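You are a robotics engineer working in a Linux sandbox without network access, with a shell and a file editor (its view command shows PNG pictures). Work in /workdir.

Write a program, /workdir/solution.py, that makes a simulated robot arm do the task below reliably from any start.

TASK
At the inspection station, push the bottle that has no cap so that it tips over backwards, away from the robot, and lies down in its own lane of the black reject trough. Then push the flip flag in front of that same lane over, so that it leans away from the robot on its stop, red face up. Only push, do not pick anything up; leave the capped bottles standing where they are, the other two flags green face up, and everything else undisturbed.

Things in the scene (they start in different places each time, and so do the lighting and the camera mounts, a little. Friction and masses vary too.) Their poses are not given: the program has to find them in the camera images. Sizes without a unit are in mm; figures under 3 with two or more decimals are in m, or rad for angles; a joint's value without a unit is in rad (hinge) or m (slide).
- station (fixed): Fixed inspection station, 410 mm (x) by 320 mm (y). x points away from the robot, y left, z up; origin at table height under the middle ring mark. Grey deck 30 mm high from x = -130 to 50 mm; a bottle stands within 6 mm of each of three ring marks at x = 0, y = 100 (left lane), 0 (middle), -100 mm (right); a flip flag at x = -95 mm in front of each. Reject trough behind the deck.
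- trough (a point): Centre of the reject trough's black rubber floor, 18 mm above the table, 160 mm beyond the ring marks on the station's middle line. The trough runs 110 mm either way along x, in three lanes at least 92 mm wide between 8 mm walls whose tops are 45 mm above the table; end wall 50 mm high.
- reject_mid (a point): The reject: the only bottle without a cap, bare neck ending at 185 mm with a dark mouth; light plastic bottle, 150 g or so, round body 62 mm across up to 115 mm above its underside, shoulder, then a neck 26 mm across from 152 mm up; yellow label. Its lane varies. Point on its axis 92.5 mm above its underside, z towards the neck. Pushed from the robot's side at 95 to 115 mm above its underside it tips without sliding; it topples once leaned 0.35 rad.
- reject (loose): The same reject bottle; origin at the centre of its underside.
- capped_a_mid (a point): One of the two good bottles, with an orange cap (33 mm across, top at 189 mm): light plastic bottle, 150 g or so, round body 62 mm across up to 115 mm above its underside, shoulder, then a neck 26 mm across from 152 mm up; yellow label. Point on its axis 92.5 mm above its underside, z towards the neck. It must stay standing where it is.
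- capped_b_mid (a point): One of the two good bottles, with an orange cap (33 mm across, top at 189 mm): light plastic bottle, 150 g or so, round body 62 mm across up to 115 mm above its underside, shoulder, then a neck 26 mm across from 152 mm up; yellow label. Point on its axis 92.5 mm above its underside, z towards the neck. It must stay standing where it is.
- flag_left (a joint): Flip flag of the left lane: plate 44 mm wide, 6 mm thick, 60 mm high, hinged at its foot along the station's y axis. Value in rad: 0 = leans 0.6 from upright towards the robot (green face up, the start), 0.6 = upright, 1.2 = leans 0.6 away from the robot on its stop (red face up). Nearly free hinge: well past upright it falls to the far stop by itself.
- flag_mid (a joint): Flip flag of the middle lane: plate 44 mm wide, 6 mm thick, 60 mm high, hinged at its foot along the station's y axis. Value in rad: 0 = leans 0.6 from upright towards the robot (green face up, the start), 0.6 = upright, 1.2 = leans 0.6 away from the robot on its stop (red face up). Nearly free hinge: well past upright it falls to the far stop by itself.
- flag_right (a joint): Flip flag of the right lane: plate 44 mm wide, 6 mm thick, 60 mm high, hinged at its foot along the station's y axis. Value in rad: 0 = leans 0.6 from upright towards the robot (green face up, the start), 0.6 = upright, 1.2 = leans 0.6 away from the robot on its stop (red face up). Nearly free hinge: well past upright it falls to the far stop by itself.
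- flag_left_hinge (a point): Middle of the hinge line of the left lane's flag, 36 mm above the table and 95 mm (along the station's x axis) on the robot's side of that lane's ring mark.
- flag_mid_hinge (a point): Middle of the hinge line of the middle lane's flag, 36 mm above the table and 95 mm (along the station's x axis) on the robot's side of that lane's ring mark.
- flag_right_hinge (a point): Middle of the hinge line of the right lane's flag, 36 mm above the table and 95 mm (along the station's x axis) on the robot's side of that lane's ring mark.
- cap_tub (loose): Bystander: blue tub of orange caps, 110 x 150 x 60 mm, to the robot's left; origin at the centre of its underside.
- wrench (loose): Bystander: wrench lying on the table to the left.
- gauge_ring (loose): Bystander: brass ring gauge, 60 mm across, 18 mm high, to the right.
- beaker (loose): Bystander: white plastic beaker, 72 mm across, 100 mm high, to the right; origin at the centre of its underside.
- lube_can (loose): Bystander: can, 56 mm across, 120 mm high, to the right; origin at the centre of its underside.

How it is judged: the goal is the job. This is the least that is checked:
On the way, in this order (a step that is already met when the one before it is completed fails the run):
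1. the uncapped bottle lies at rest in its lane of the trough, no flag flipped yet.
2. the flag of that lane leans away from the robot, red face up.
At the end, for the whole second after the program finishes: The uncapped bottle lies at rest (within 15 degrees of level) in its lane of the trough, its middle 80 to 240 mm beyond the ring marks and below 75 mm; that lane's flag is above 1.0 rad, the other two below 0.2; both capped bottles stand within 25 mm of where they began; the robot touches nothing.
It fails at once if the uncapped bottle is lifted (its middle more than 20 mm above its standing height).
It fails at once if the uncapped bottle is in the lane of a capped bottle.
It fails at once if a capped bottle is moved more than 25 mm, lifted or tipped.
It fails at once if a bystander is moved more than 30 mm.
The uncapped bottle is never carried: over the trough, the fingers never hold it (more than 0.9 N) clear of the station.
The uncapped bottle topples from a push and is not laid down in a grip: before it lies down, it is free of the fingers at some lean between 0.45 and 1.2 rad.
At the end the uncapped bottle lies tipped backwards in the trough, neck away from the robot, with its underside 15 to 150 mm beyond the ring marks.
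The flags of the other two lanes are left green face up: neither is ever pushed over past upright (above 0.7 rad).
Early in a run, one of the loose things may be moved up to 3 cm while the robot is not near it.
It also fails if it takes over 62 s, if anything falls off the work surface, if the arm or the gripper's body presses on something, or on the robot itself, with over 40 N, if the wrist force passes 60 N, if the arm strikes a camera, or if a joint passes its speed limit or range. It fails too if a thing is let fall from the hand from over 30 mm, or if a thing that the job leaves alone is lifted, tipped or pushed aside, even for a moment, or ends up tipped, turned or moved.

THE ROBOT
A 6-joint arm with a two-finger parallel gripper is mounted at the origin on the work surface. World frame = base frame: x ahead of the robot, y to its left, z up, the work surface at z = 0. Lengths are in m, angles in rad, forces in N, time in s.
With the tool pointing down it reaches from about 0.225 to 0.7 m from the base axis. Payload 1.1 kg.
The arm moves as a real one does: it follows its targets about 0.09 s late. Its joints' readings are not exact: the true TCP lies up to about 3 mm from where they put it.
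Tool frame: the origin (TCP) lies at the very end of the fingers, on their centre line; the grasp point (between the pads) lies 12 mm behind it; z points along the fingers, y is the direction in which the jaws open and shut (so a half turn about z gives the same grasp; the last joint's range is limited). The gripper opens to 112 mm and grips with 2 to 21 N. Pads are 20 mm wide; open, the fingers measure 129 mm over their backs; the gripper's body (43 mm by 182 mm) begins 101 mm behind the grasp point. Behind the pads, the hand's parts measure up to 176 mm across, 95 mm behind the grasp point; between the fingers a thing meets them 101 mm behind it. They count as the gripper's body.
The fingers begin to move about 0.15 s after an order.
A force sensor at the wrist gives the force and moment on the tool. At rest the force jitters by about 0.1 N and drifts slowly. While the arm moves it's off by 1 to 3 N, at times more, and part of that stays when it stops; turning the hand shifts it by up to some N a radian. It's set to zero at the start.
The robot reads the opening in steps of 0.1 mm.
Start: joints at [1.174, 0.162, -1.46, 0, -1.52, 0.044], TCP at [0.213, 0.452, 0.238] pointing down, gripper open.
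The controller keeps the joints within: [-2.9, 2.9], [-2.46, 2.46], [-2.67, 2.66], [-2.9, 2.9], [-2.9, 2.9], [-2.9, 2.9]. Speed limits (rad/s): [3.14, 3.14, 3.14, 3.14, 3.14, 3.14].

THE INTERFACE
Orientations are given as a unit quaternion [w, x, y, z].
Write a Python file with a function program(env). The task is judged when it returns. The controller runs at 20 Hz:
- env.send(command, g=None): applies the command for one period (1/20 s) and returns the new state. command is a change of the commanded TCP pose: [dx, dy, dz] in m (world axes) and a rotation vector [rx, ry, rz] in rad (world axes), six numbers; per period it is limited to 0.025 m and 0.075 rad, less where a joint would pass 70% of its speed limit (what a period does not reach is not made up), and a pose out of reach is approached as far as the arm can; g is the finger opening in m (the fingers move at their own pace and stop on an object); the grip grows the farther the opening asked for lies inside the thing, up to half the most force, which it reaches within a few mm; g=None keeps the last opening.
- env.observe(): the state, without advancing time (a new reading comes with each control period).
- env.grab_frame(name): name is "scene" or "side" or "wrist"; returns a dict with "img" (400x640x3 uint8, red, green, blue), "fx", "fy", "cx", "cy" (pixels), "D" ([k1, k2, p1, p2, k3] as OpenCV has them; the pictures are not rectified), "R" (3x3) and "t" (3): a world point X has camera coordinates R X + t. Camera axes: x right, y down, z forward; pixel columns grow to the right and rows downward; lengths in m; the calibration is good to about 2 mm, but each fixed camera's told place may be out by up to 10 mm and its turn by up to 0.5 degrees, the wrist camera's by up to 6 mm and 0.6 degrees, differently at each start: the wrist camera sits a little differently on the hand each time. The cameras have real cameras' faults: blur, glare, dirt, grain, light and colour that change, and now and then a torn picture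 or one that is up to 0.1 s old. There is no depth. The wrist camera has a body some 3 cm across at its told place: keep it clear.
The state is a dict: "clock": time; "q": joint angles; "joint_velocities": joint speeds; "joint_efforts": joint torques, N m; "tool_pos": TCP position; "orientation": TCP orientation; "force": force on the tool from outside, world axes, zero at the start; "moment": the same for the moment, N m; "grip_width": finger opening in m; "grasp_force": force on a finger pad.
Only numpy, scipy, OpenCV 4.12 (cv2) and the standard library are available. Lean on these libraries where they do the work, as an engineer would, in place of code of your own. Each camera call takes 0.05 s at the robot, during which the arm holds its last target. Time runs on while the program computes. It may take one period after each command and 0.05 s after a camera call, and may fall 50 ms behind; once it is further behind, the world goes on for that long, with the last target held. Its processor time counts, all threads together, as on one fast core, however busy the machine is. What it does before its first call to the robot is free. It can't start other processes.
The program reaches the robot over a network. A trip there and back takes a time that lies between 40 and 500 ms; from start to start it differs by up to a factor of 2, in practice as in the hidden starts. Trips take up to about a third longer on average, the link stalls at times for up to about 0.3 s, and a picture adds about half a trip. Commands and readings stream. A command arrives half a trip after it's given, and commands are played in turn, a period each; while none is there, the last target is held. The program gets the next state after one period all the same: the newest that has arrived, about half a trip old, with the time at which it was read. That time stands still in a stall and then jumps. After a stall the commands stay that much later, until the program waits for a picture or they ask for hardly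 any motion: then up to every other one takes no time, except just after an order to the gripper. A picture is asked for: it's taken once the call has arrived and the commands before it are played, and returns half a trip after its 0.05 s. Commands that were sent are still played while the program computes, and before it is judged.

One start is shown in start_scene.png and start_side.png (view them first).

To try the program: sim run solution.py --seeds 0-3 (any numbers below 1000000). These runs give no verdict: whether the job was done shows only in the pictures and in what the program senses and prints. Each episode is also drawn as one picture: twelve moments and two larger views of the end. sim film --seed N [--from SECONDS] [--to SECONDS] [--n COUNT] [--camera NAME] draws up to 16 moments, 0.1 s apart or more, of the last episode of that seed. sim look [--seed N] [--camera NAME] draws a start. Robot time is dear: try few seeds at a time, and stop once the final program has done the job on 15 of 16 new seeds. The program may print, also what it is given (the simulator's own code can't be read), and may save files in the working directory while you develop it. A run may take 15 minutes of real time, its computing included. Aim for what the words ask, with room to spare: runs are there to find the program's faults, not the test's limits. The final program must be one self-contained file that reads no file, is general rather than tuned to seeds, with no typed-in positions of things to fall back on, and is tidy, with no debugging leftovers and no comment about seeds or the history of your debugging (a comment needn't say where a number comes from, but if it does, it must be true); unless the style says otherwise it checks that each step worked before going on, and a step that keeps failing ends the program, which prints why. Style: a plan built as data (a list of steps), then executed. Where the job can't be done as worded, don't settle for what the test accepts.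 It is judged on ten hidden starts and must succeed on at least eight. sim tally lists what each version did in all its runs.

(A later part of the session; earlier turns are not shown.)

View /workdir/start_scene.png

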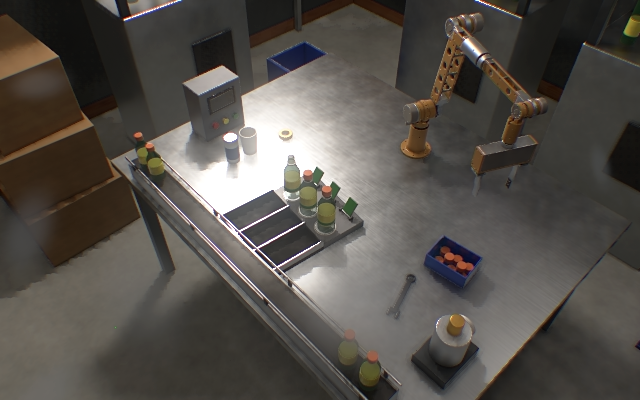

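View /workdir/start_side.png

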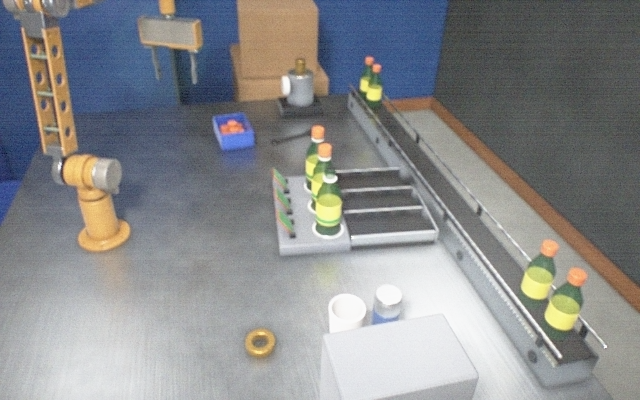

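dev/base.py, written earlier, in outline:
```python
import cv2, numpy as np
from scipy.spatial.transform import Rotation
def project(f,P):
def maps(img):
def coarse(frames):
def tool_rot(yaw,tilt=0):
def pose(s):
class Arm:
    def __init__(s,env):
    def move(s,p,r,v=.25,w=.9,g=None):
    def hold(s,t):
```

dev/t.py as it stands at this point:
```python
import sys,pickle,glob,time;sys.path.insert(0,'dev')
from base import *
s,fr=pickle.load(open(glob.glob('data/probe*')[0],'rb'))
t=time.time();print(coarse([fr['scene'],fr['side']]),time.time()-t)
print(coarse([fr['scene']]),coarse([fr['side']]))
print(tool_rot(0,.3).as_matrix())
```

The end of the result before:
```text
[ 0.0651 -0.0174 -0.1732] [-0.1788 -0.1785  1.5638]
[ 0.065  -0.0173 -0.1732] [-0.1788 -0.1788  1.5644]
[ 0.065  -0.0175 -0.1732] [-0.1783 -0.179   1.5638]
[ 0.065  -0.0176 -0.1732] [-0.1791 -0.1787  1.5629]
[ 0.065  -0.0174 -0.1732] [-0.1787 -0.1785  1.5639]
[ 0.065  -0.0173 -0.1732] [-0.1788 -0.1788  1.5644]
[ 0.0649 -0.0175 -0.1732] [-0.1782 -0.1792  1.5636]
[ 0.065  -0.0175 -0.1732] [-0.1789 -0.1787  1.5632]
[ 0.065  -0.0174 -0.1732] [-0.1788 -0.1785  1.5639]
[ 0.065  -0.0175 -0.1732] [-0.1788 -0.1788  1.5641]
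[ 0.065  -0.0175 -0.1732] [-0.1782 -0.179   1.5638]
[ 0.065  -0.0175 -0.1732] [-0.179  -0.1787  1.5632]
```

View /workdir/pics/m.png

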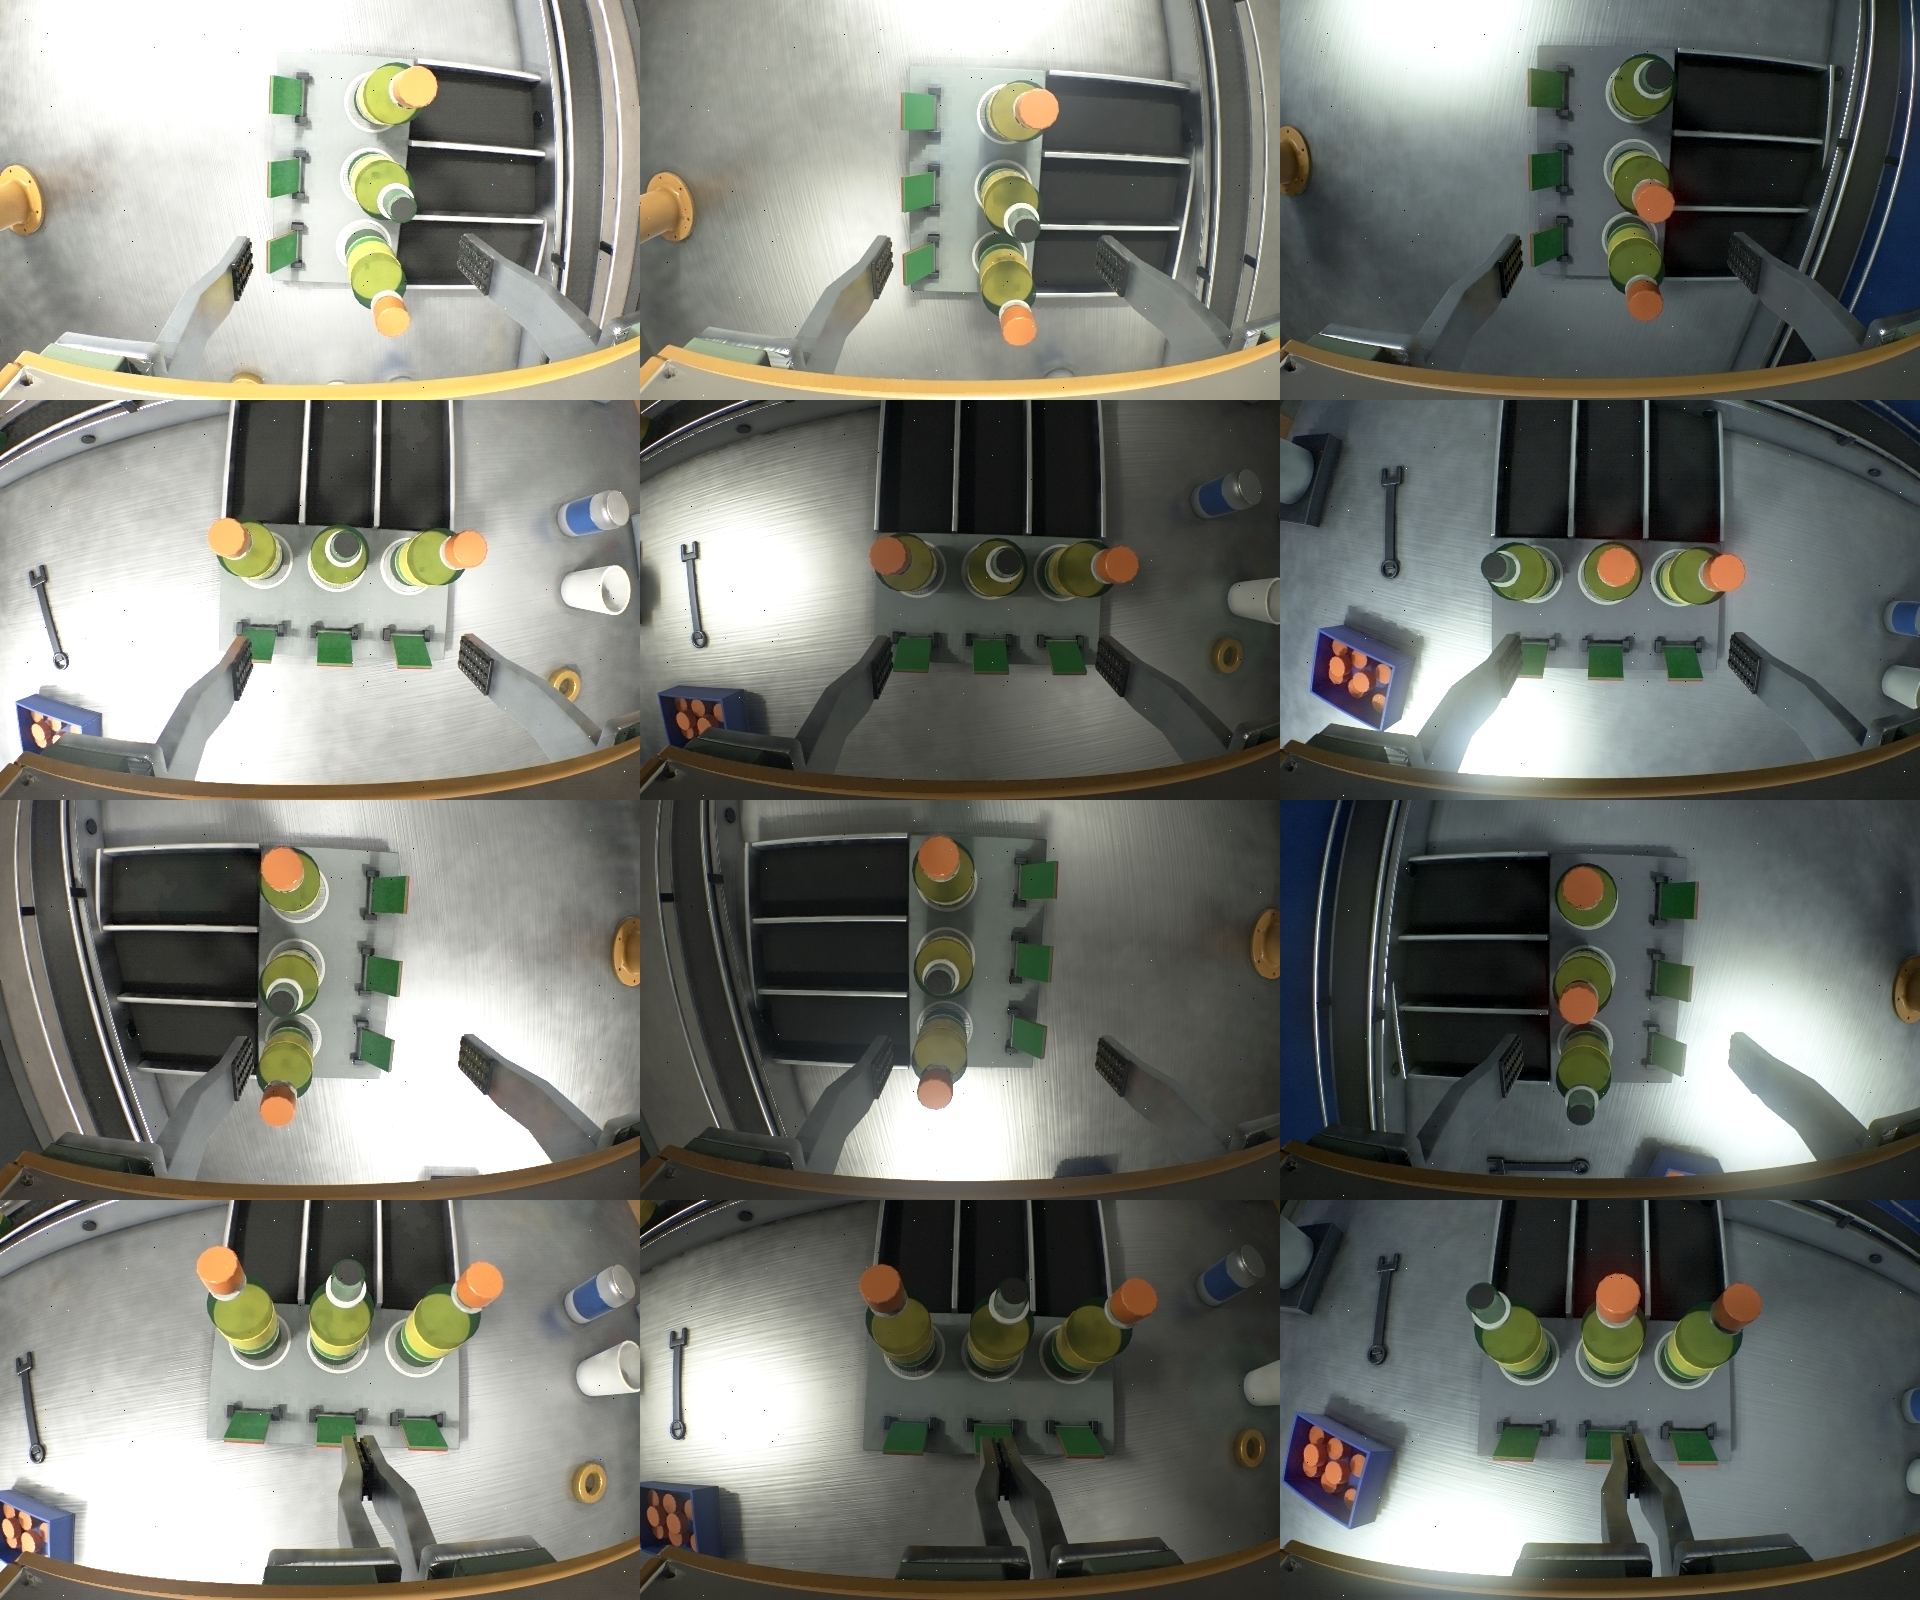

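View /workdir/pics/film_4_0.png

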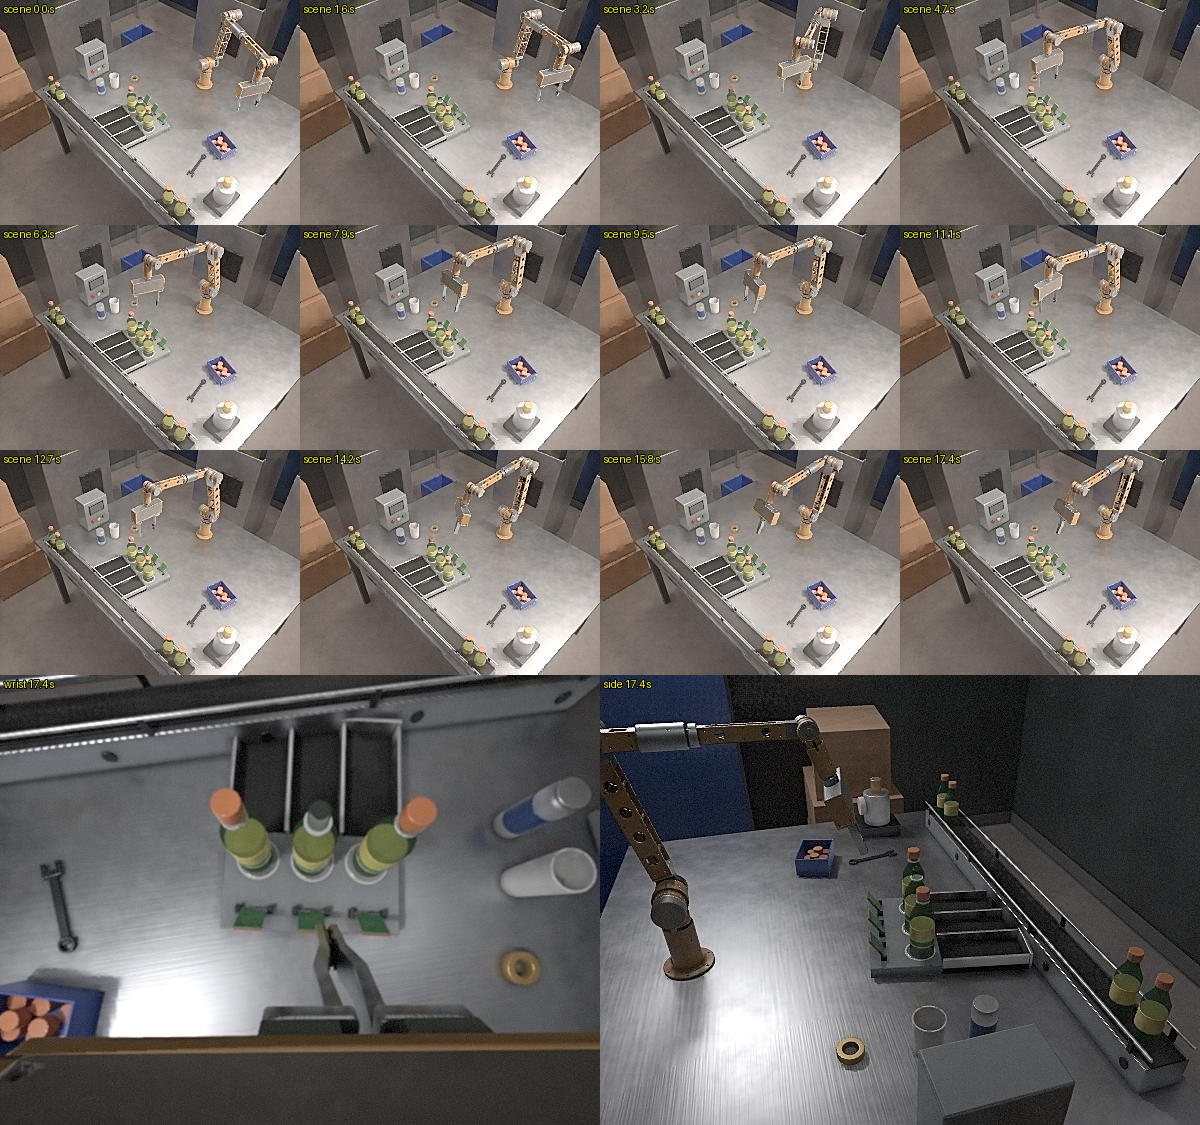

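```bash
cd /workdir; cat > dev/t.py <<'E'
import sys,pickle,glob,time;sys.path.insert(0,'dev')
from base import *
rows=[]
for p in sorted(glob.glob('data/c_*')):
    st,fx,out,fx2=pickle.load(open(p,'rb'))
    row=[]
    for s,f in out[:3]:
        u,v=np.meshgrid(np.arange(.15,-.15,-.0005),np.arange(.05,-.05,-.0005))
        P=world(st,np.stack([v,u,0*u+.215],-1).reshape(-1,3)).reshape(*u.shape,3)
        a=cv2.remap(f['img'],project(f,P).astype(np.float32),None,cv2.INTER_CUBIC)
        l=v+.03
        P=world(st,np.stack([-.095-l*np.sin(.6),u,.036+l*np.cos(.6)+.0036],-1).reshape(-1,3)).reshape(*u.shape,3)
        b=cv2.remap(f['img'],project(f,P).astype(np.float32),None,cv2.INTER_CUBIC)
        row.append(np.vstack([a,b]))
    rows.append(np.hstack(row))
cv2.imwrite('pics/m.png',np.vstack(rows)[...,::-1])
cv2.imwrite('pics/m2.png',np.hstack([cv2.resize(out[3][1]['img'][60:400,260:440,::-1],None,fx=3,fy=3),cv2.resize(out[0][1]['img'][200:370,400:600,::-1],None,fx=6,fy=6)]))
E
python3 dev/t.py
```

View /workdir/pics/m.png

View /workdir/pics/m2.png

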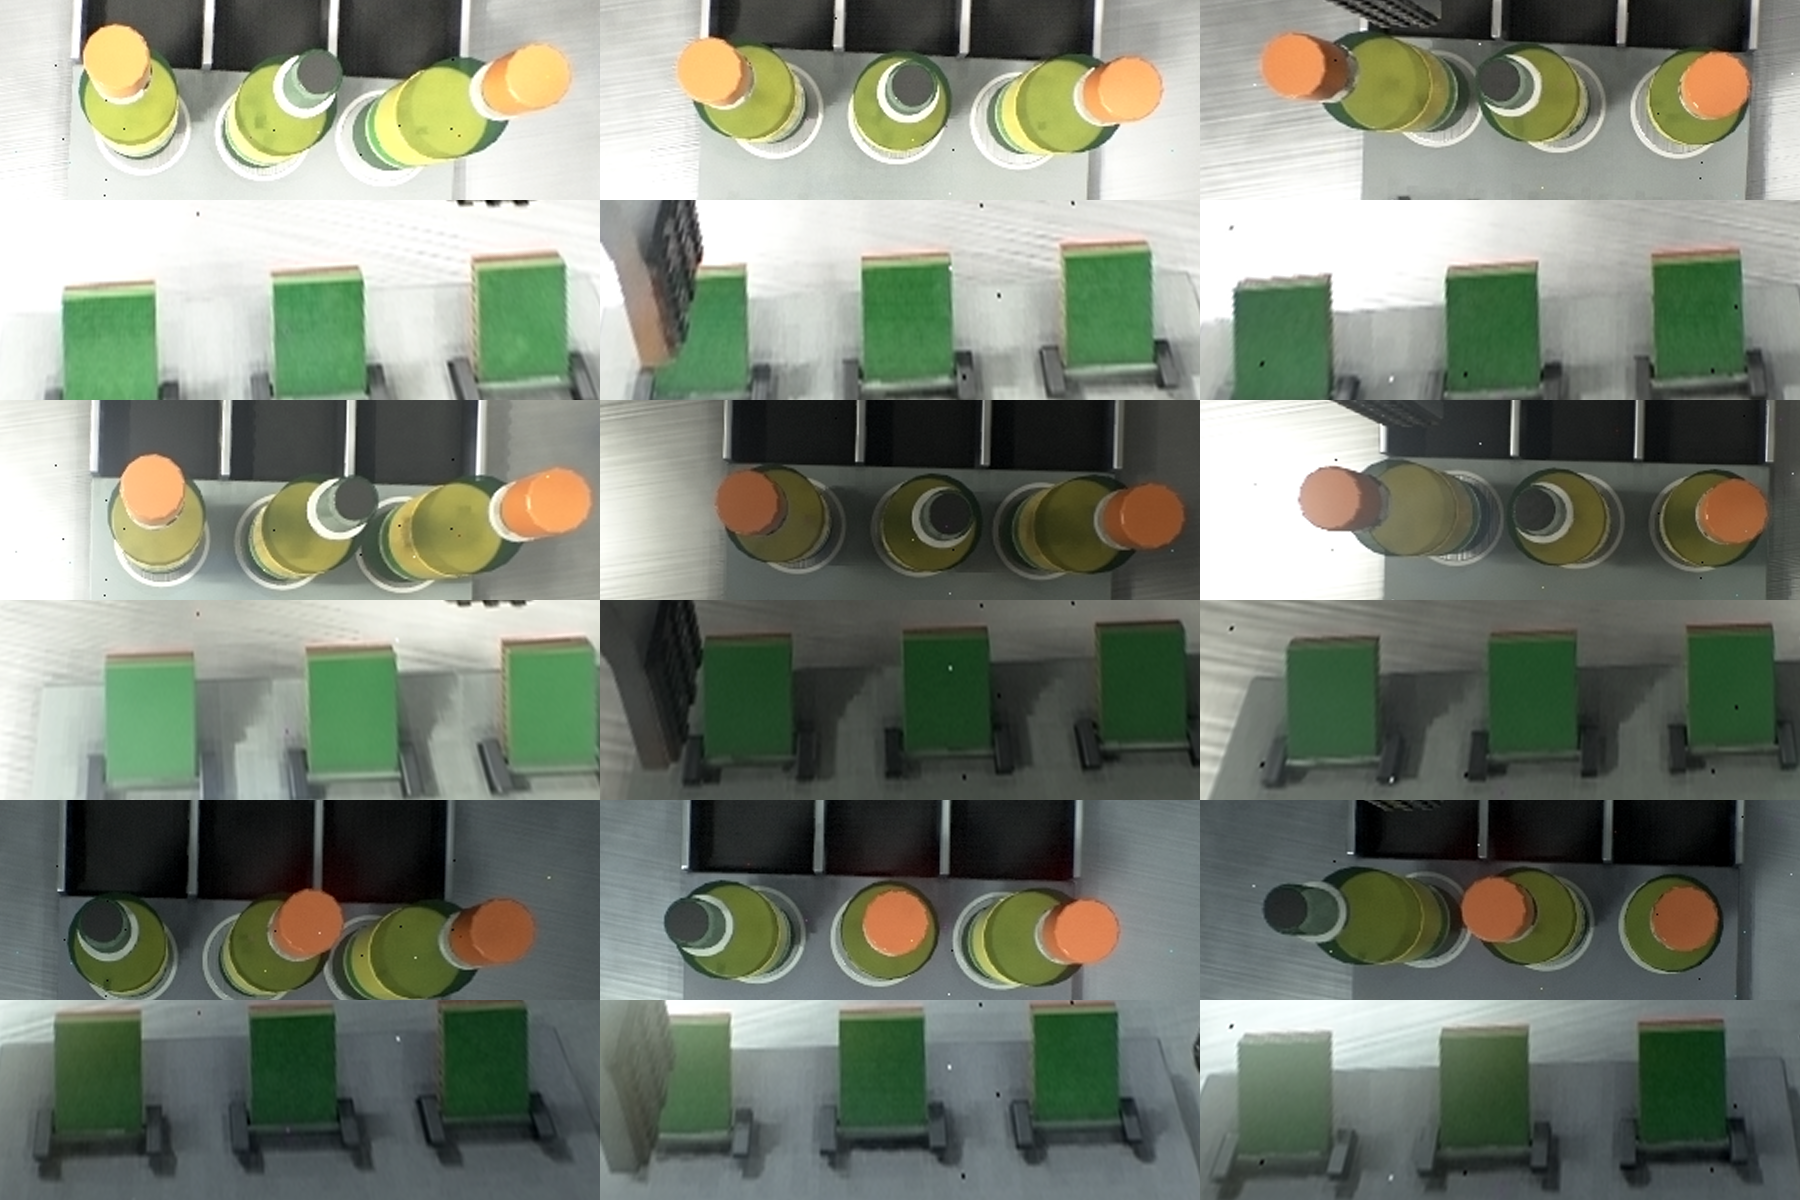

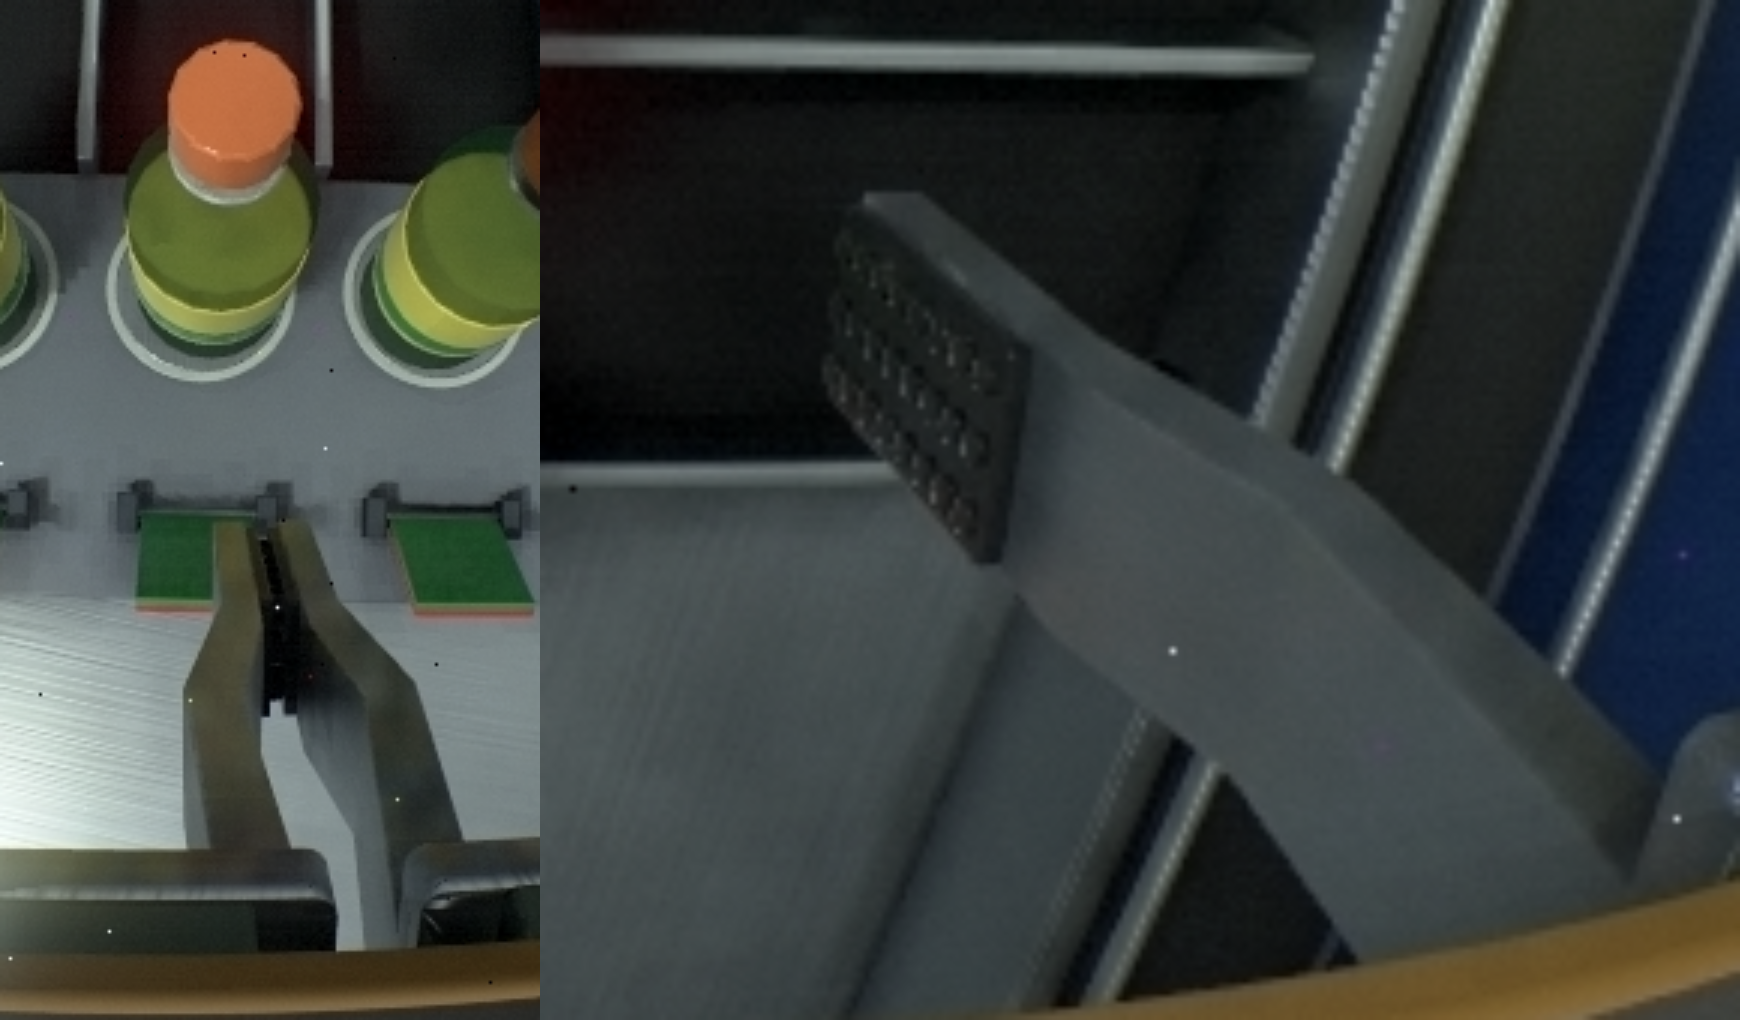

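```bash
cd /workdir; cat > solution.py <<'E'
"""Tip the uncapped bottle into its lane of the reject trough, then flip that lane's flag.

The fixed cameras find the station roughly. Two wrist pictures, a half turn apart, then fix both
the station and the wrist camera's mounting error. Each push follows the arc of the thing pushed.
The job is the list PLAN at the end of the file. Lengths are in m and angles in rad; positions
are in the station's frame unless they are called world.
"""
from collections import namedtuple

import cv2
import numpy as np
from scipy.optimize import least_squares
from scipy.spatial.transform import Rotation

cv2.setNumThreads(1)

# Station, bottles and flags.
LANE_NAMES = ("left", "middle", "right")
LANE_Y = (0.1, 0.0, -0.1)
DECK_Z = 0.030
TROUGH_X = 0.160
BOTTLE_RADIUS = 0.031
MOUTH_Z = DECK_Z + 0.185
CAP_Z = DECK_Z + 0.180          # half way up the cap
HINGE_X, HINGE_Z = -0.095, 0.036
FLAG_LEAN = 0.6                 # either side of upright
FLAG_HALF_THICKNESS = 0.003
FLAG_FACE = (0.056, 0.044)      # coloured face: length, width
FLAG_FACE_MIDDLE = 0.032        # from the hinge

# Pushing. The hand is tilted so that only the front edge of the fingertips touches.
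TILT = 0.3
TIP_AHEAD = 0.010               # that edge, from the TCP along the tool's x
CLEAR_Z = 0.27                  # fingertips pass over the bottles at this height
STANDOFF = 0.020
BOTTLE_PUSH_HEIGHT = 0.105
BOTTLE_PUSH_LEAN = 0.52
BOTTLE_PUSH_GAP = 0.012         # parted fingertips touch at two points and steer the bottle
FLAG_PUSH_RADIUS = 0.045
FLAG_PUSH_LEAN = 0.38
OPEN = 0.112

# Motion.
PERIOD = 0.05
TRAVEL_SPEED, APPROACH_SPEED, PUSH_SPEED = 0.30, 0.15, 0.05
TURN_SPEED = 1.2
FORCE_LIMIT = 10.0

PIXEL = 0.001                   # of the rectified patches


class StepFailed(Exception):
    """A step did not work; it may be tried again."""


class Abort(Exception):
    """It is not safe or useful to go on."""


def require(condition, reason):
    if not condition:
        raise StepFailed(reason)


# ---------------------------------------------------------------- geometry

def to_world(station, points):
    """Station coordinates to world; station is (x, y, yaw), each a number or an array."""
    x, y, yaw = station
    px, py, pz = np.moveaxis(np.asarray(points, float), -1, 0)
    c, s = np.cos(yaw), np.sin(yaw)
    return np.stack(np.broadcast_arrays(x + c * px - s * py, y + s * px + c * py, pz), -1)


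def hand_rotation(yaw, tilt):
    """Fingers down, tool x along yaw, the fingertips swung forward by tilt."""
    return Rotation.from_euler("ZYX", [yaw, -tilt, np.pi])


def project(frame, world, mount=np.zeros(6)):
    """Pixels of world points; mount corrects the camera's told pose (rotation vector, shift)."""
    turn = Rotation.from_rotvec(mount[:3]).as_matrix()
    camera = world @ (turn @ frame["R"]).T + turn @ frame["t"] + mount[3:]
    x, y = camera[..., 0] / camera[..., 2], camera[..., 1] / camera[..., 2]
    k1, k2, p1, p2, k3 = frame["D"]
    r2 = x * x + y * y
    radial = 1 + r2 * (k1 + r2 * (k2 + r2 * k3))
    u = x * radial + 2 * p1 * x * y + p2 * (r2 + 2 * x * x)
    v = y * radial + 2 * p2 * x * y + p1 * (r2 + 2 * y * y)
    return np.stack([frame["fx"] * u + frame["cx"], frame["fy"] * v + frame["cy"]], -1)


def flag_axis(lean):
    """Direction from a flag's hinge to its top; lean is positive away from the robot."""
    return np.array([np.sin(lean), 0.0, np.cos(lean)])


def flag_point(lane, lean, radius, side):
    """Point on a flag's green (side +1) or red (side -1) face."""
    return (np.array([HINGE_X, LANE_Y[lane], HINGE_Z]) + radius * flag_axis(lean)
            + side * FLAG_HALF_THICKNESS * flag_axis(lean + np.pi / 2))


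def bottle_point(bottle, heading, lean):
    """Where the pushed spot is while the bottle leans on the far edge of its underside."""
    ahead = BOTTLE_RADIUS * (1 - 2 * np.cos(lean)) + BOTTLE_PUSH_HEIGHT * np.sin(lean)
    up = 2 * BOTTLE_RADIUS * np.sin(lean) + BOTTLE_PUSH_HEIGHT * np.cos(lean)
    return to_world((*bottle, heading), [ahead, 0.0, DECK_Z + up])


# ---------------------------------------------------------------- vision

def colour_maps(image):
    """How green, red, yellow and light each pixel is, after a grey-world white balance."""
    image = cv2.medianBlur(image, 3).astype(np.float32)
    sample = image[::4, ::4].reshape(-1, 3)
    sample = sample[(sample.max(1) < 245) & (sample.min(1) > 15)]
    image /= np.median(sample / sample.mean(1, keepdims=True), axis=0)
    r, g, b = cv2.split(image)
    level = np.maximum(np.maximum(r, g), b) + 25
    return {"green": np.maximum(g - np.maximum(r, b), 0) / level,
            "red": np.maximum(r - np.maximum(g, b), 0) / level,
            "yellow": np.maximum(np.minimum(r, g) - b - np.abs(r - g), 0) / level,
            "light": (r + g + b) / 765}


def take_picture(env, camera):
    frame = dict(env.grab_frame(camera))
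    frame.update(colour_maps(frame["img"]))
    return frame


def search_station(frames):
    """The pose within the arm's reach that best explains labels, flags and the dark trough."""
    labels = [[0.0, y, 0.11] for y in LANE_Y]
    flags = [flag_point(lane, -FLAG_LEAN, FLAG_FACE_MIDDLE, 1) for lane in range(3)]
    floor = [[TROUGH_X + dx, y, DECK_Z] for y in LANE_Y for dx in (-0.04, 0.06)]
    evidence = []
    for frame in frames:
        dark = 1.5 - 2 * frame["light"] / (cv2.blur(frame["light"], (91, 91)) + 1e-3)
        for strength, points in ((frame["yellow"] / 0.25, labels), (frame["green"] / 0.15, flags),
                                 (dark, floor)):
            blurred = cv2.GaussianBlur(np.clip(strength, 0, 1), (0, 0), 3)
            evidence.append((frame, np.sqrt(blurred + 0.01), points))

    def best_of(xs, ys, yaws):
        poses = np.stack(np.meshgrid(xs, ys, yaws)).reshape(3, -1, 1)
        score = 0
        for frame, strength, points in evidence:
            pixels = project(frame, to_world(poses, points)).astype(np.float32)
            score = score + cv2.remap(strength, pixels, None, cv2.INTER_LINEAR).mean(1)
        return poses[:, np.argmax(score), 0]

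    x, y, yaw = best_of(np.arange(0.3, 0.8, 0.015), np.arange(-0.35, 0.35, 0.015),
                        np.arange(-0.7, 0.71, 0.1))
    fine = np.linspace(-1, 1, 11)
    return best_of(x + 0.025 * fine, y + 0.025 * fine, yaw + 0.15 * fine)


def grid(half_length, half_width):
    n, m = round(half_length / PIXEL), round(half_width / PIXEL)
    return np.mgrid[-n:n + 1, -m:m + 1] * PIXEL


def inside(distance):
    """1 where the signed distance to a shape is negative, with a soft edge."""
    return np.clip(0.5 - distance / (2 * PIXEL), 0, 1).astype(np.float32)


def box_template(length, width, border=0.006):
    u, v = grid(length / 2 + border, width / 2 + border)
    return inside(np.maximum(np.abs(u) - length / 2, np.abs(v) - width / 2))


def disc_template(radius, border=0.006):
    return inside(np.hypot(*grid(radius + border, radius + border)) - radius)


def mouth_template():
    """The dark mouth inside the neck's white collar, on the bottle's mid-toned shoulder."""
    r = np.hypot(*grid(0.019, 0.019))
    return 0.4 + 0.6 * inside(r - 0.0165) - inside(r - 0.0125)


FLAG_TEMPLATE = box_template(*FLAG_FACE)
CAP_TEMPLATE = disc_template(0.018)
MOUTH_TEMPLATE = mouth_template()

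Match = namedtuple("Match", "point pixel score contrast")


class View:
    """A wrist picture, read with an estimate of the station's pose and the camera's mount."""

    def __init__(self, frame, station, mount):
        self.frame, self.station, self.mount = frame, station, mount

    def pixels(self, points):
        return project(self.frame, to_world(self.station, points), self.mount)

    def match(self, colour, template, centre, reach, along=(1.0, 0.0, 0.0)):
        """Best place for the template near centre, in the plane of along and the station's y."""
        axes = np.array([along, (0.0, 1.0, 0.0)])
        half = (np.array(template.shape) - 1) / 2 * PIXEL
        offsets = np.moveaxis(grid(*(half + reach)), 0, -1)
        pixels = self.pixels(centre + offsets @ axes).astype(np.float32)
        patch = cv2.remap(self.frame[colour], pixels, None, cv2.INTER_LINEAR)
        patch[0, 0] += 1e-3     # keeps the correlation defined on a blank patch
        covariance = cv2.matchTemplate(patch, template, cv2.TM_CCOEFF)
        contrast = covariance / (template.var() * template.size)
        scores = cv2.matchTemplate(patch, template, cv2.TM_CCOEFF_NORMED)
        scores[contrast < 0.5 * contrast.max()] = 0
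        best = np.unravel_index(np.argmax(scores), scores.shape)
        point = centre + (np.array(best) - (np.array(scores.shape) - 1) / 2) * PIXEL @ axes
        return Match(point, self.pixels(point), scores[best], contrast[best])

    def flag(self, lane, flipped, reach):
        """The flag's upper face, green or (when flipped) red; None if it is not seen so."""
        lean, side, colour = (FLAG_LEAN, -1, "red") if flipped else (-FLAG_LEAN, 1, "green")
        found = self.match(colour, FLAG_TEMPLATE, flag_point(lane, lean, FLAG_FACE_MIDDLE, side),
                           reach, flag_axis(lean))
        return found if found.score > 0.7 and found.contrast > 0.025 else None

    def cap(self, lane):
        found = self.match("red", CAP_TEMPLATE, [0.0, LANE_Y[lane], CAP_Z], 0.045)
        return found if found.score > 0.7 and found.contrast > 0.05 else None

    def mouth(self, xy):
        found = self.match("light", MOUTH_TEMPLATE, [*xy, MOUTH_Z], 0.040)
        return found if found.score > 0.5 else None


def fit_station(frames, station):
    """Fit station pose and camera mount to the flags and caps in the wrist pictures.

    Returns the pose, the mount correction and the lanes in which caps were seen.
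    """
    mount = np.zeros(6)
    prior = np.repeat([0.006, 0.004], 3)
    for reach in (0.035, 0.010):
        views = [View(frame, station, mount) for frame in frames]
        flags = [(view.frame, lane, found.pixel) for view in views for lane in range(3)
                 if (found := view.flag(lane, False, reach))]
        caps = [(view.frame, lane, found.pixel) for view in views for lane in range(3)
                if (found := view.cap(lane))]
        require(len(flags) >= 3 * len(frames) - 1, "the three green flags are not in view")

        def residuals(p):
            cap_xy = p[9:].reshape(3, 2)
            seen = [(frame, flag_point(lane, -FLAG_LEAN, FLAG_FACE_MIDDLE, 1), pixel)
                    for frame, lane, pixel in flags]
            seen += [(frame, [cap_xy[lane, 0], cap_xy[lane, 1] + LANE_Y[lane], CAP_Z], pixel)
                     for frame, lane, pixel in caps]
            errors = [project(frame, to_world(p[:3], point), p[3:9]) - pixel
                      for frame, point, pixel in seen]
            return np.concatenate(errors + [p[3:9] / prior, p[9:] / 0.02])

        fit = least_squares(residuals, np.r_[station, mount, np.zeros(6)], loss="soft_l1",
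                            x_scale=0.01, ftol=1e-4)
        station, mount = fit.x[:3], fit.x[3:9]
    error = np.sqrt(np.mean(fit.fun[:-12] ** 2))
    require(error < 2.0, f"the pictures disagree by {error:.1f} pixels")
    return station, mount, {lane for _, lane, _ in caps}


# ---------------------------------------------------------------- motion

class Arm:
    """Smooth, force-guarded moves of the TCP in world coordinates."""

    def __init__(self, env):
        self.env = env
        self.state = env.observe()
        self.position, self.rotation = self.measured()

    def measured(self):
        return (np.array(self.state["tool_pos"]),
                Rotation.from_quat(self.state["orientation"], scalar_first=True))

    def command(self, position, rotation, gap=None):
        turn = (rotation * self.rotation.inv()).as_rotvec()
        self.state = self.env.send(np.r_[position - self.position, turn], gap)
        self.position, self.rotation = position, rotation

    def wait(self, seconds):
        for _ in range(round(seconds / PERIOD)):
            self.command(self.position, self.rotation)

    def follow(self, points, rotation, speed, gap=None):
        """Move through the points; on meeting resistance, go back along the way and fail."""
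        path = np.vstack([self.position, points])
        along = np.r_[0, np.cumsum(np.linalg.norm(np.diff(path, axis=0), axis=1))]
        start = self.rotation
        turn = (rotation * start.inv()).as_rotvec()
        duration = 1.5 * max(along[-1] / speed, np.linalg.norm(turn) / TURN_SPEED, 0.25)
        times = np.linspace(0, 1, int(np.ceil(duration / PERIOD)) + 1)
        poses = [(np.array([np.interp(u * along[-1], along, axis) for axis in path.T]),
                  Rotation.from_rotvec(u * turn) * start) for u in times ** 2 * (3 - 2 * times)]
        rest_force = np.array(self.state["force"])
        for i, pose in enumerate(poses):
            self.command(*pose, gap)
            force = np.linalg.norm(self.state["force"] - rest_force)
            if force > FORCE_LIMIT:
                for earlier in poses[:i][::-1]:
                    self.command(*earlier)
                raise Abort(f"the hand met {force:.0f} N of resistance")

    def settle(self):
        """Wait until the arm is at rest on its target."""
        for _ in range(30):
            self.wait(PERIOD)
            position, rotation = self.measured()
            if (np.linalg.norm(position - self.position) < 0.005
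                    and (rotation * self.rotation.inv()).magnitude() < 0.02
                    and np.abs(self.state["joint_velocities"]).max() < 0.02):
                return
        self.position, self.rotation = self.measured()
        raise StepFailed("the arm did not reach its target")

    def rise(self):
        if self.position[2] < CLEAR_Z - 0.001:
            self.follow([[*self.position[:2], CLEAR_Z]], self.rotation, TRAVEL_SPEED)


# ---------------------------------------------------------------- the job

class Job:
    """What is known so far, and the actions and checks that the plan is made of."""

    def __init__(self, env):
        self.env = env
        self.arm = Arm(env)
        self.station = None
        self.mount = np.zeros(6)
        self.lane = None
        self.bottle = None

    def travel(self, point, yaw, tilt, gap):
        """Bring the TCP to a point above the bottles."""
        self.arm.rise()
        self.arm.follow([to_world(self.station, point)],
                        hand_rotation(self.station[2] + yaw, tilt), TRAVEL_SPEED, gap)

    def look(self, point, yaw=0.0, tilt=0.0):
        self.travel(point, yaw, tilt, OPEN)
        self.arm.settle()
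        return self.look_again()

    def look_again(self):
        self.arm.wait(0.15)
        return View(take_picture(self.env, "wrist"), self.station, self.mount)

    def look_down_on(self, x, y):
        """A picture with the camera upright over the given spot."""
        return self.look([x - 0.025, y - 0.017, 0.30], tilt=0.23)

    def push(self, stroke, heading, gap):
        """Come down in front of the stroke, run the fingertips along it and back out."""
        rotation = hand_rotation(self.station[2] + heading, TILT)
        back = -STANDOFF * np.array([np.cos(heading), np.sin(heading), 0.0])
        tips = np.vstack([stroke[0] + back, stroke, stroke[-1] + back + [0.0, 0.0, 0.01]])
        start, *stroke, away = to_world(self.station, tips) - rotation.apply([TIP_AHEAD, 0, 0])
        self.arm.rise()
        self.arm.follow([[*start[:2], CLEAR_Z]], rotation, TRAVEL_SPEED, gap)
        self.arm.settle()
        self.arm.follow([start], rotation, APPROACH_SPEED)
        self.arm.settle()
        require(abs(self.arm.state["grip_width"] - gap) < 0.004, "the fingers did not close")
        self.arm.follow(stroke, rotation, PUSH_SPEED)
        self.arm.wait(0.3)
        self.arm.follow([away], rotation, PUSH_SPEED)
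        self.arm.rise()

    def find_station(self):
        self.station = search_station([take_picture(self.env, name) for name in ("scene", "side")])

    def survey_station(self):
        frames = [self.look([-0.04, -0.02 * side, 0.32], yaw=side * np.pi / 2).frame
                  for side in (1, -1)]
        self.station, self.mount, capped = fit_station(frames, self.station)
        require(len(capped) == 2, f"{len(capped)} caps seen instead of two")
        self.lane, = {0, 1, 2} - capped
        self.bottle = np.array([0.0, LANE_Y[self.lane]])
        print(f"the bottle in the {LANE_NAMES[self.lane]} lane has no cap")

    def find_reject(self):
        """Locate the open mouth from straight above it."""
        for _ in range(3):
            view = self.look_down_on(*self.bottle)
            require(not view.cap(self.lane), "the chosen bottle has a cap")
            mouth = view.mouth(self.bottle)
            require(mouth, "no open bottle stands in the lane")
            shift = np.linalg.norm(mouth.point[:2] - self.bottle)
            self.bottle = mouth.point[:2]
            if shift < 0.012:
                return
        raise StepFailed("the open bottle does not stay in one place")

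    def tip_reject(self):
        heading = np.arctan2(LANE_Y[self.lane] - self.bottle[1], TROUGH_X - self.bottle[0])
        stroke = [bottle_point(self.bottle, heading, lean)
                  for lean in np.linspace(0, BOTTLE_PUSH_LEAN, 9)]
        self.push(stroke, heading, BOTTLE_PUSH_GAP)

    def check_reject_lies(self):
        self.look_down_on(0.07, LANE_Y[self.lane])
        self.look_again()

    def flip_flag(self):
        stroke = [flag_point(self.lane, lean, FLAG_PUSH_RADIUS, -1)
                  for lean in np.linspace(-FLAG_LEAN, FLAG_PUSH_LEAN, 9)]
        stroke.insert(0, stroke[0] - [0.005, 0.0, 0.0])     # the flag's top overhangs this spot
        self.push(stroke, 0.0, 0.0)

    def check_flags(self):
        view = self.look_down_on(-0.11, 0.0)
        for lane, name in enumerate(LANE_NAMES):
            flipped = lane == self.lane
            require(view.flag(lane, flipped, 0.008),
                    f"the {name} flag is not {'red' if flipped else 'green'} face up")


Step = namedtuple("Step", "name actions check tries")

PLAN = [
    Step("locate the station and the uncapped bottle's lane",
         [Job.find_station], Job.survey_station, 3),
    Step("tip the uncapped bottle into the trough",
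         [Job.find_reject, Job.tip_reject], Job.check_reject_lies, 3),
    Step("flip the lane's flag",
         [Job.flip_flag], Job.check_flags, 2),
]


def run_step(job, step):
    for _ in range(step.tries):
        try:
            for action in step.actions:
                action(job)
            step.check(job)
            return
        except StepFailed as failure:
            print(f"{step.name}: {failure}")
    raise Abort(f"it failed {step.tries} times")


def program(env):
    job = Job(env)
    for step in PLAN:
        try:
            run_step(job, step)
        except Abort as reason:
            print(f"stopped, could not {step.name}: {reason}")
            return
        print(f"done: {step.name}")
E
cat > dev/t.py <<'E'
import sys,pickle,glob,time;sys.path.insert(0,'.')
from solution import *
np.set_printoptions(precision=4,suppress=True)
for p in sorted(glob.glob('data/c_*')):
    st,fx,out,fx2=pickle.load(open(p,'rb'))
    fr=[f for s,f in out]
    for f in fx+fr: f.update(colour_maps(f['img']))
    t=time.time();c=search_station(fx);print(st,c,time.time()-t)
    t=time.time();S,M,caps=fit_station([fr[0],fr[2]],c);print(S,M,caps,time.time()-t)
    lane,={0,1,2}-caps
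    for f in fr:
        v=View(f,S,M)
        sh=lambda m,o=0:None if m is None else f"{np.round((m.point-o)*1000,1)} {m.score:.2f} {m.contrast:.2f}"
        print(' flags',[sh(v.flag(l,False,.01),flag_point(l,-.6,.032,1)) for l in range(3)])
        print('   caps',[sh(v.cap(l)) for l in range(3)],'mouth',sh(v.mouth([0,LANE_Y[lane]])))
E
python3 dev/t.py
```

```text
[ 0.59 -0.04 -0.14] [ 0.59  -0.045 -0.13 ] 0.12583088874816895
[ 0.5991 -0.0493 -0.1875] [-0.002  -0.005  -0.0012  0.003   0.0035 -0.0003] {0, 2} 0.2648320198059082
 flags ['[-0.6  0.   0.8] 0.94 0.25', '[-0.6  0.   0.8] 0.95 0.24', '[0. 0. 0.] 0.95 0.25']
   caps ['[  7. 105. 210.] 0.77 0.10', None, '[   3. -100.  210.] 0.73 0.12'] mouth None
 flags ['[ 0. -1.  0.] 0.71 0.18', '[0. 0. 0.] 0.94 0.29', '[0. 0. 0.] 0.95 0.28']
   caps ['[  4. 104. 210.] 0.93 0.17', None, '[   4. -103.  210.] 0.87 0.20'] mouth None
 flags ['[0. 0. 0.] 0.94 0.20', '[0. 0. 0.] 0.95 0.28', '[ 0.6  0.  -0.8] 0.95 0.30']
   caps ['[  4. 106. 210.] 0.86 0.26', None, '[   5. -105.  210.] 0.97 0.31'] mouth None
 flags ['[0. 1. 0.] 0.94 0.23', '[ 0.6  1.  -0.8] 0.83 0.23', '[ 0.6  0.  -0.8] 0.95 0.26']
   caps ['[  4. 103. 210.] 0.80 0.21', None, '[   4. -103.  210.] 0.77 0.23'] mouth None
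[ 0.58 -0.02 -0.14] [ 0.58 -0.02 -0.13] 0.12264108657836914
[ 0.5767 -0.0429 -0.1619] [0.     0.0018 0.0002 0.0021 0.0045 0.001 ] {0, 2} 0.22957706451416016
 flags ['[0. 0. 0.] 0.94 0.18', '[ 0.6  0.  -0.8] 0.95 0.23', '[0. 0. 0.] 0.94 0.23']
   caps ['[  3. 101. 210.] 0.95 0.21', None, '[ -1. -98. 210.] 0.80 0.23'] mouth None
 flags ['[ 0.6  0.  -0.8] 0.94 0.23', '[ 0.6  0.  -0.8] 0.95 0.26', '[0. 0. 0.] 0.95 0.26']
   caps ['[  2. 102. 210.] 0.96 0.28', None, '[ -1. -99. 210.] 0.90 0.31'] mouth [ -3.   3. 215.] 0.52 0.16
 flags ['[0. 0. 0.] 0.94 0.19', '[0. 0. 0.] 0.95 0.25', '[0. 0. 0.] 0.95 0.26']
   caps ['[  2. 103. 210.] 0.93 0.19', None, '[ -1. -99. 210.] 0.97 0.32'] mouth [ -3.  -1. 215.] 0.50 0.15
 flags ['[0. 0. 0.] 0.91 0.20', None, '[0. 0. 0.] 0.95 0.25']
   caps ['[  5. 103. 210.] 0.91 0.30', None, '[   1. -100.  210.] 0.81 0.28'] mouth None
[0.6  0.1  0.21] [0.595 0.1   0.23 ] 0.11942529678344727
[0.5919 0.1001 0.18  ] [-0.0014 -0.0044 -0.0005 -0.0018  0.0025  0.0014] {1, 2} 0.25569868087768555
 flags ['[0. 0. 0.] 0.88 0.19', '[-0.6  0.   0.8] 0.96 0.30', '[ 0.6 -1.  -0.8] 0.95 0.30']
   caps [None, None, '[ -1. -99. 210.] 0.86 0.32'] mouth None
 flags [None, '[-0.6  0.   0.8] 0.95 0.28', '[ 0. -1.  0.] 0.95 0.32']
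   caps [None, '[  0.  -4. 210.] 0.93 0.32', '[ -1. -98. 210.] 0.94 0.32'] mouth None
 flags ['[ 0.6  0.  -0.8] 0.78 0.07', '[0. 0. 0.] 0.84 0.14', '[0. 0. 0.] 0.95 0.33']
   caps [None, '[  1.   0. 210.] 0.94 0.32', '[ -1. -98. 210.] 0.97 0.37'] mouth [ -2. 102. 215.] 0.57 0.20
 flags ['[-0.6  0.   0.8] 0.92 0.21', None, '[ 0. -1.  0.] 0.96 0.30']
   caps [None, None, '[  1. -99. 210.] 0.87 0.33'] mouth None
```

```bash
cd /workdir; python3 - <<'E'
s=open('solution.py').read()
s=s.replace('np.maximum(r - np.maximum(g, b), 0) / level','np.maximum(r - np.maximum(g, b), 0) / 255')
open('solution.py','w').write(s)
E
cat > dev/t2.py <<'E'
import sys,pickle,glob,time;sys.path.insert(0,'.')
from solution import *
np.set_printoptions(precision=2,suppress=True,linewidth=200)
r=np.hypot(*grid(.038,.038))
ann=inside(r-.031)-inside(r-.021)
for p in sorted(glob.glob('data/c_*')):
    st,fx,out,fx2=pickle.load(open(p,'rb'))
    fr=[f for s,f in out]
    for f in fx+fr: f.update(colour_maps(f['img']))
    S,M,caps=fit_station([fr[0],fr[2]],search_station(fx));lane,={0,1,2}-caps
    for f in fr[:3]:
        v=View(f,S,M)
        sh=lambda m,o=0:None if m is None else f"{np.round((m.point-o)*1000,1)} {m.score:.2f} {m.contrast:.2f}"
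        c=[0,LANE_Y[lane],MOUTH_Z]
        print([sh(v.cap(l)) for l in range(3)])
        print('    ',sh(v.match('light',1-disc_template(.012,.004),c,.04)),'|',sh(v.match('light',MOUTH_TEMPLATE,c,.04)),'|',sh(v.match('yellow',ann,[*c[:2],.13],.04)))
    v=View(fr[1],S,M);m=v.match('light',1-disc_template(.012,.004),c,.04)
    for col in('light','yellow'):
      for ax in ([1,0,0],[0,1,0]):
        px=v.pixels(m.point+np.arange(-30,31,2)[:,None]*.001*np.array(ax))
        print(cv2.remap(fr[1][col],px[None].astype(np.float32),None,1)[0])
E
python3 dev/t2.py
```

```text
['[  5. 104. 210.] 0.88 0.11', None, '[   3. -100.  210.] 0.73 0.12']
     [ 11. -17. 215.] 0.55 0.25 | [-21.  32. 215.] 0.39 0.14 | [ -1.   6. 130.] 0.43 0.14
['[  4. 104. 210.] 0.95 0.18', None, '[   5. -104.  210.] 0.87 0.21']
     [ 27. -36. 215.] 0.54 0.26 | [ -1.   5. 215.] 0.48 0.30 | [  1.   4. 130.] 0.65 0.19
['[  4. 108. 210.] 0.92 0.27', None, '[   4. -105.  210.] 0.96 0.31']
     [ 30.  21. 215.] 0.56 0.17 | [ -1.  -1. 215.] 0.46 0.25 | [  1.   3. 130.] 0.44 0.17
[0.72 0.72 0.69 0.78 0.76 0.51 0.5  0.49 0.5  0.5  0.21 0.12 0.13 0.12 0.14 0.15 0.15 0.15 0.16 0.16 0.17 0.19 0.2  0.21 0.22 0.24 0.24 0.25 0.25 0.24 0.25]
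[0.24 0.25 0.25 0.24 0.23 0.22 0.21 0.2  0.19 0.18 0.17 0.15 0.15 0.15 0.14 0.15 0.14 0.13 0.13 0.13 0.12 0.5  0.8  0.74 0.14 0.1  0.11 0.13 0.15 0.19 0.2 ]
[0.01 0.02 0.02 0.02 0.02 0.01 0.   0.   0.   0.   0.04 0.02 0.   0.01 0.01 0.   0.   0.   0.   0.   0.   0.01 0.   0.   0.01 0.02 0.01 0.   0.   0.03 0.01]
[0.01 0.02 0.02 0.01 0.02 0.   0.01 0.01 0.02 0.01 0.   0.   0.   0.   0.   0.   0.   0.   0.   0.01 0.03 0.   0.   0.   0.   0.   0.   0.   0.   0.   0.  ]
['[  2. 102. 210.] 0.95 0.22', None, '[ -1. -99. 210.] 0.82 0.25']
     [-19. -37. 215.] 0.69 0.11 | [-18. -35. 215.] 0.42 0.11 | [ -4.   4. 130.] 0.39 0.12
['[  2. 103. 210.] 0.93 0.17', None, '[  0. -99. 210.] 0.92 0.19']
     [  0.  -2. 215.] 0.59 0.12 | [ -3.   3. 215.] 0.52 0.16 | [ -2.   1. 130.] 0.63 0.19
['[  2. 103. 210.] 0.92 0.15', None, '[ -1. -99. 210.] 0.95 0.22']
     [ -1.   4. 215.] 0.61 0.13 | [ -3.  -2. 215.] 0.50 0.15 | [ -2.   1. 130.] 0.55 0.14
[0.22 0.14 0.16 0.22 0.22 0.22 0.23 0.45 0.32 0.23 0.11 0.11 0.11 0.11 0.11 0.11 0.11 0.11 0.11 0.13 0.17 0.12 0.1  0.28 0.3  0.28 0.05 0.06 0.06 0.06 0.07]
[0.15 0.09 0.11 0.14 0.22 0.15 0.13 0.14 0.14 0.09 0.08 0.11 0.11 0.11 0.11 0.11 0.11 0.11 0.11 0.11 0.11 0.11 0.27 0.26 0.37 0.46 0.25 0.17 0.17 0.17 0.16]
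[0.   0.11 0.3  0.3  0.3  0.28 0.23 0.05 0.01 0.   0.   0.   0.   0.   0.   0.   0.   0.   0.   0.01 0.02 0.05 0.   0.   0.   0.   0.   0.   0.   0.   0.  ]
[0.02 0.   0.   0.05 0.   0.   0.   0.   0.   0.   0.   0.   0.   0.   0.   0.   0.   0.   0.   0.   0.   0.   0.   0.01 0.03 0.02 0.2  0.29 0.31 0.3  0.31]
[None, '[  0.  -3. 210.] 0.94 0.27', '[ -2. -99. 210.] 0.88 0.22']
     [ 21.  70. 215.] 0.60 0.12 | [ -6.  99. 215.] 0.44 0.18 | [ -4. 100. 130.] 0.50 0.17
[None, '[  1.  -4. 210.] 0.94 0.33', '[ -1. -99. 210.] 0.95 0.34']
     [ -2. 101. 215.] 0.72 0.26 | [ -2. 102. 215.] 0.48 0.24 | [ -3.  98. 130.] 0.41 0.16
[None, '[  0.  -2. 210.] 0.95 0.26', '[ -2. -99. 210.] 0.94 0.23']
     [ -2. 101. 215.] 0.83 0.21 | [ -3. 101. 215.] 0.56 0.20 | [ -4.  90. 130.] 0.36 0.15
[0.52 0.51 0.51 0.5  0.49 0.29 0.22 0.22 0.68 0.29 0.28 0.26 0.26 0.25 0.25 0.25 0.24 0.24 0.24 0.23 0.22 0.22 0.38 0.47 0.47 0.47 0.47 0.37 0.22 0.19 0.21]
[0.33 0.33 0.34 0.36 0.65 0.72 0.34 0.33 0.32 0.37 0.28 0.25 0.25 0.24 0.25 0.25 0.25 0.24 0.24 0.24 0.24 0.43 0.6  0.6  0.61 0.61 0.61 0.6  0.59 0.6  0.6 ]
[0.   0.   0.   0.   0.   0.   0.   0.   0.06 0.   0.   0.04 0.   0.01 0.01 0.01 0.01 0.   0.01 0.   0.   0.   0.   0.   0.   0.   0.   0.   0.   0.   0.  ]
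[0.42 0.43 0.4  0.26 0.09 0.07 0.   0.   0.   0.   0.   0.02 0.01 0.   0.   0.01 0.01 0.01 0.01 0.   0.   0.   0.   0.   0.   0.   0.   0.   0.   0.   0.  ]
```

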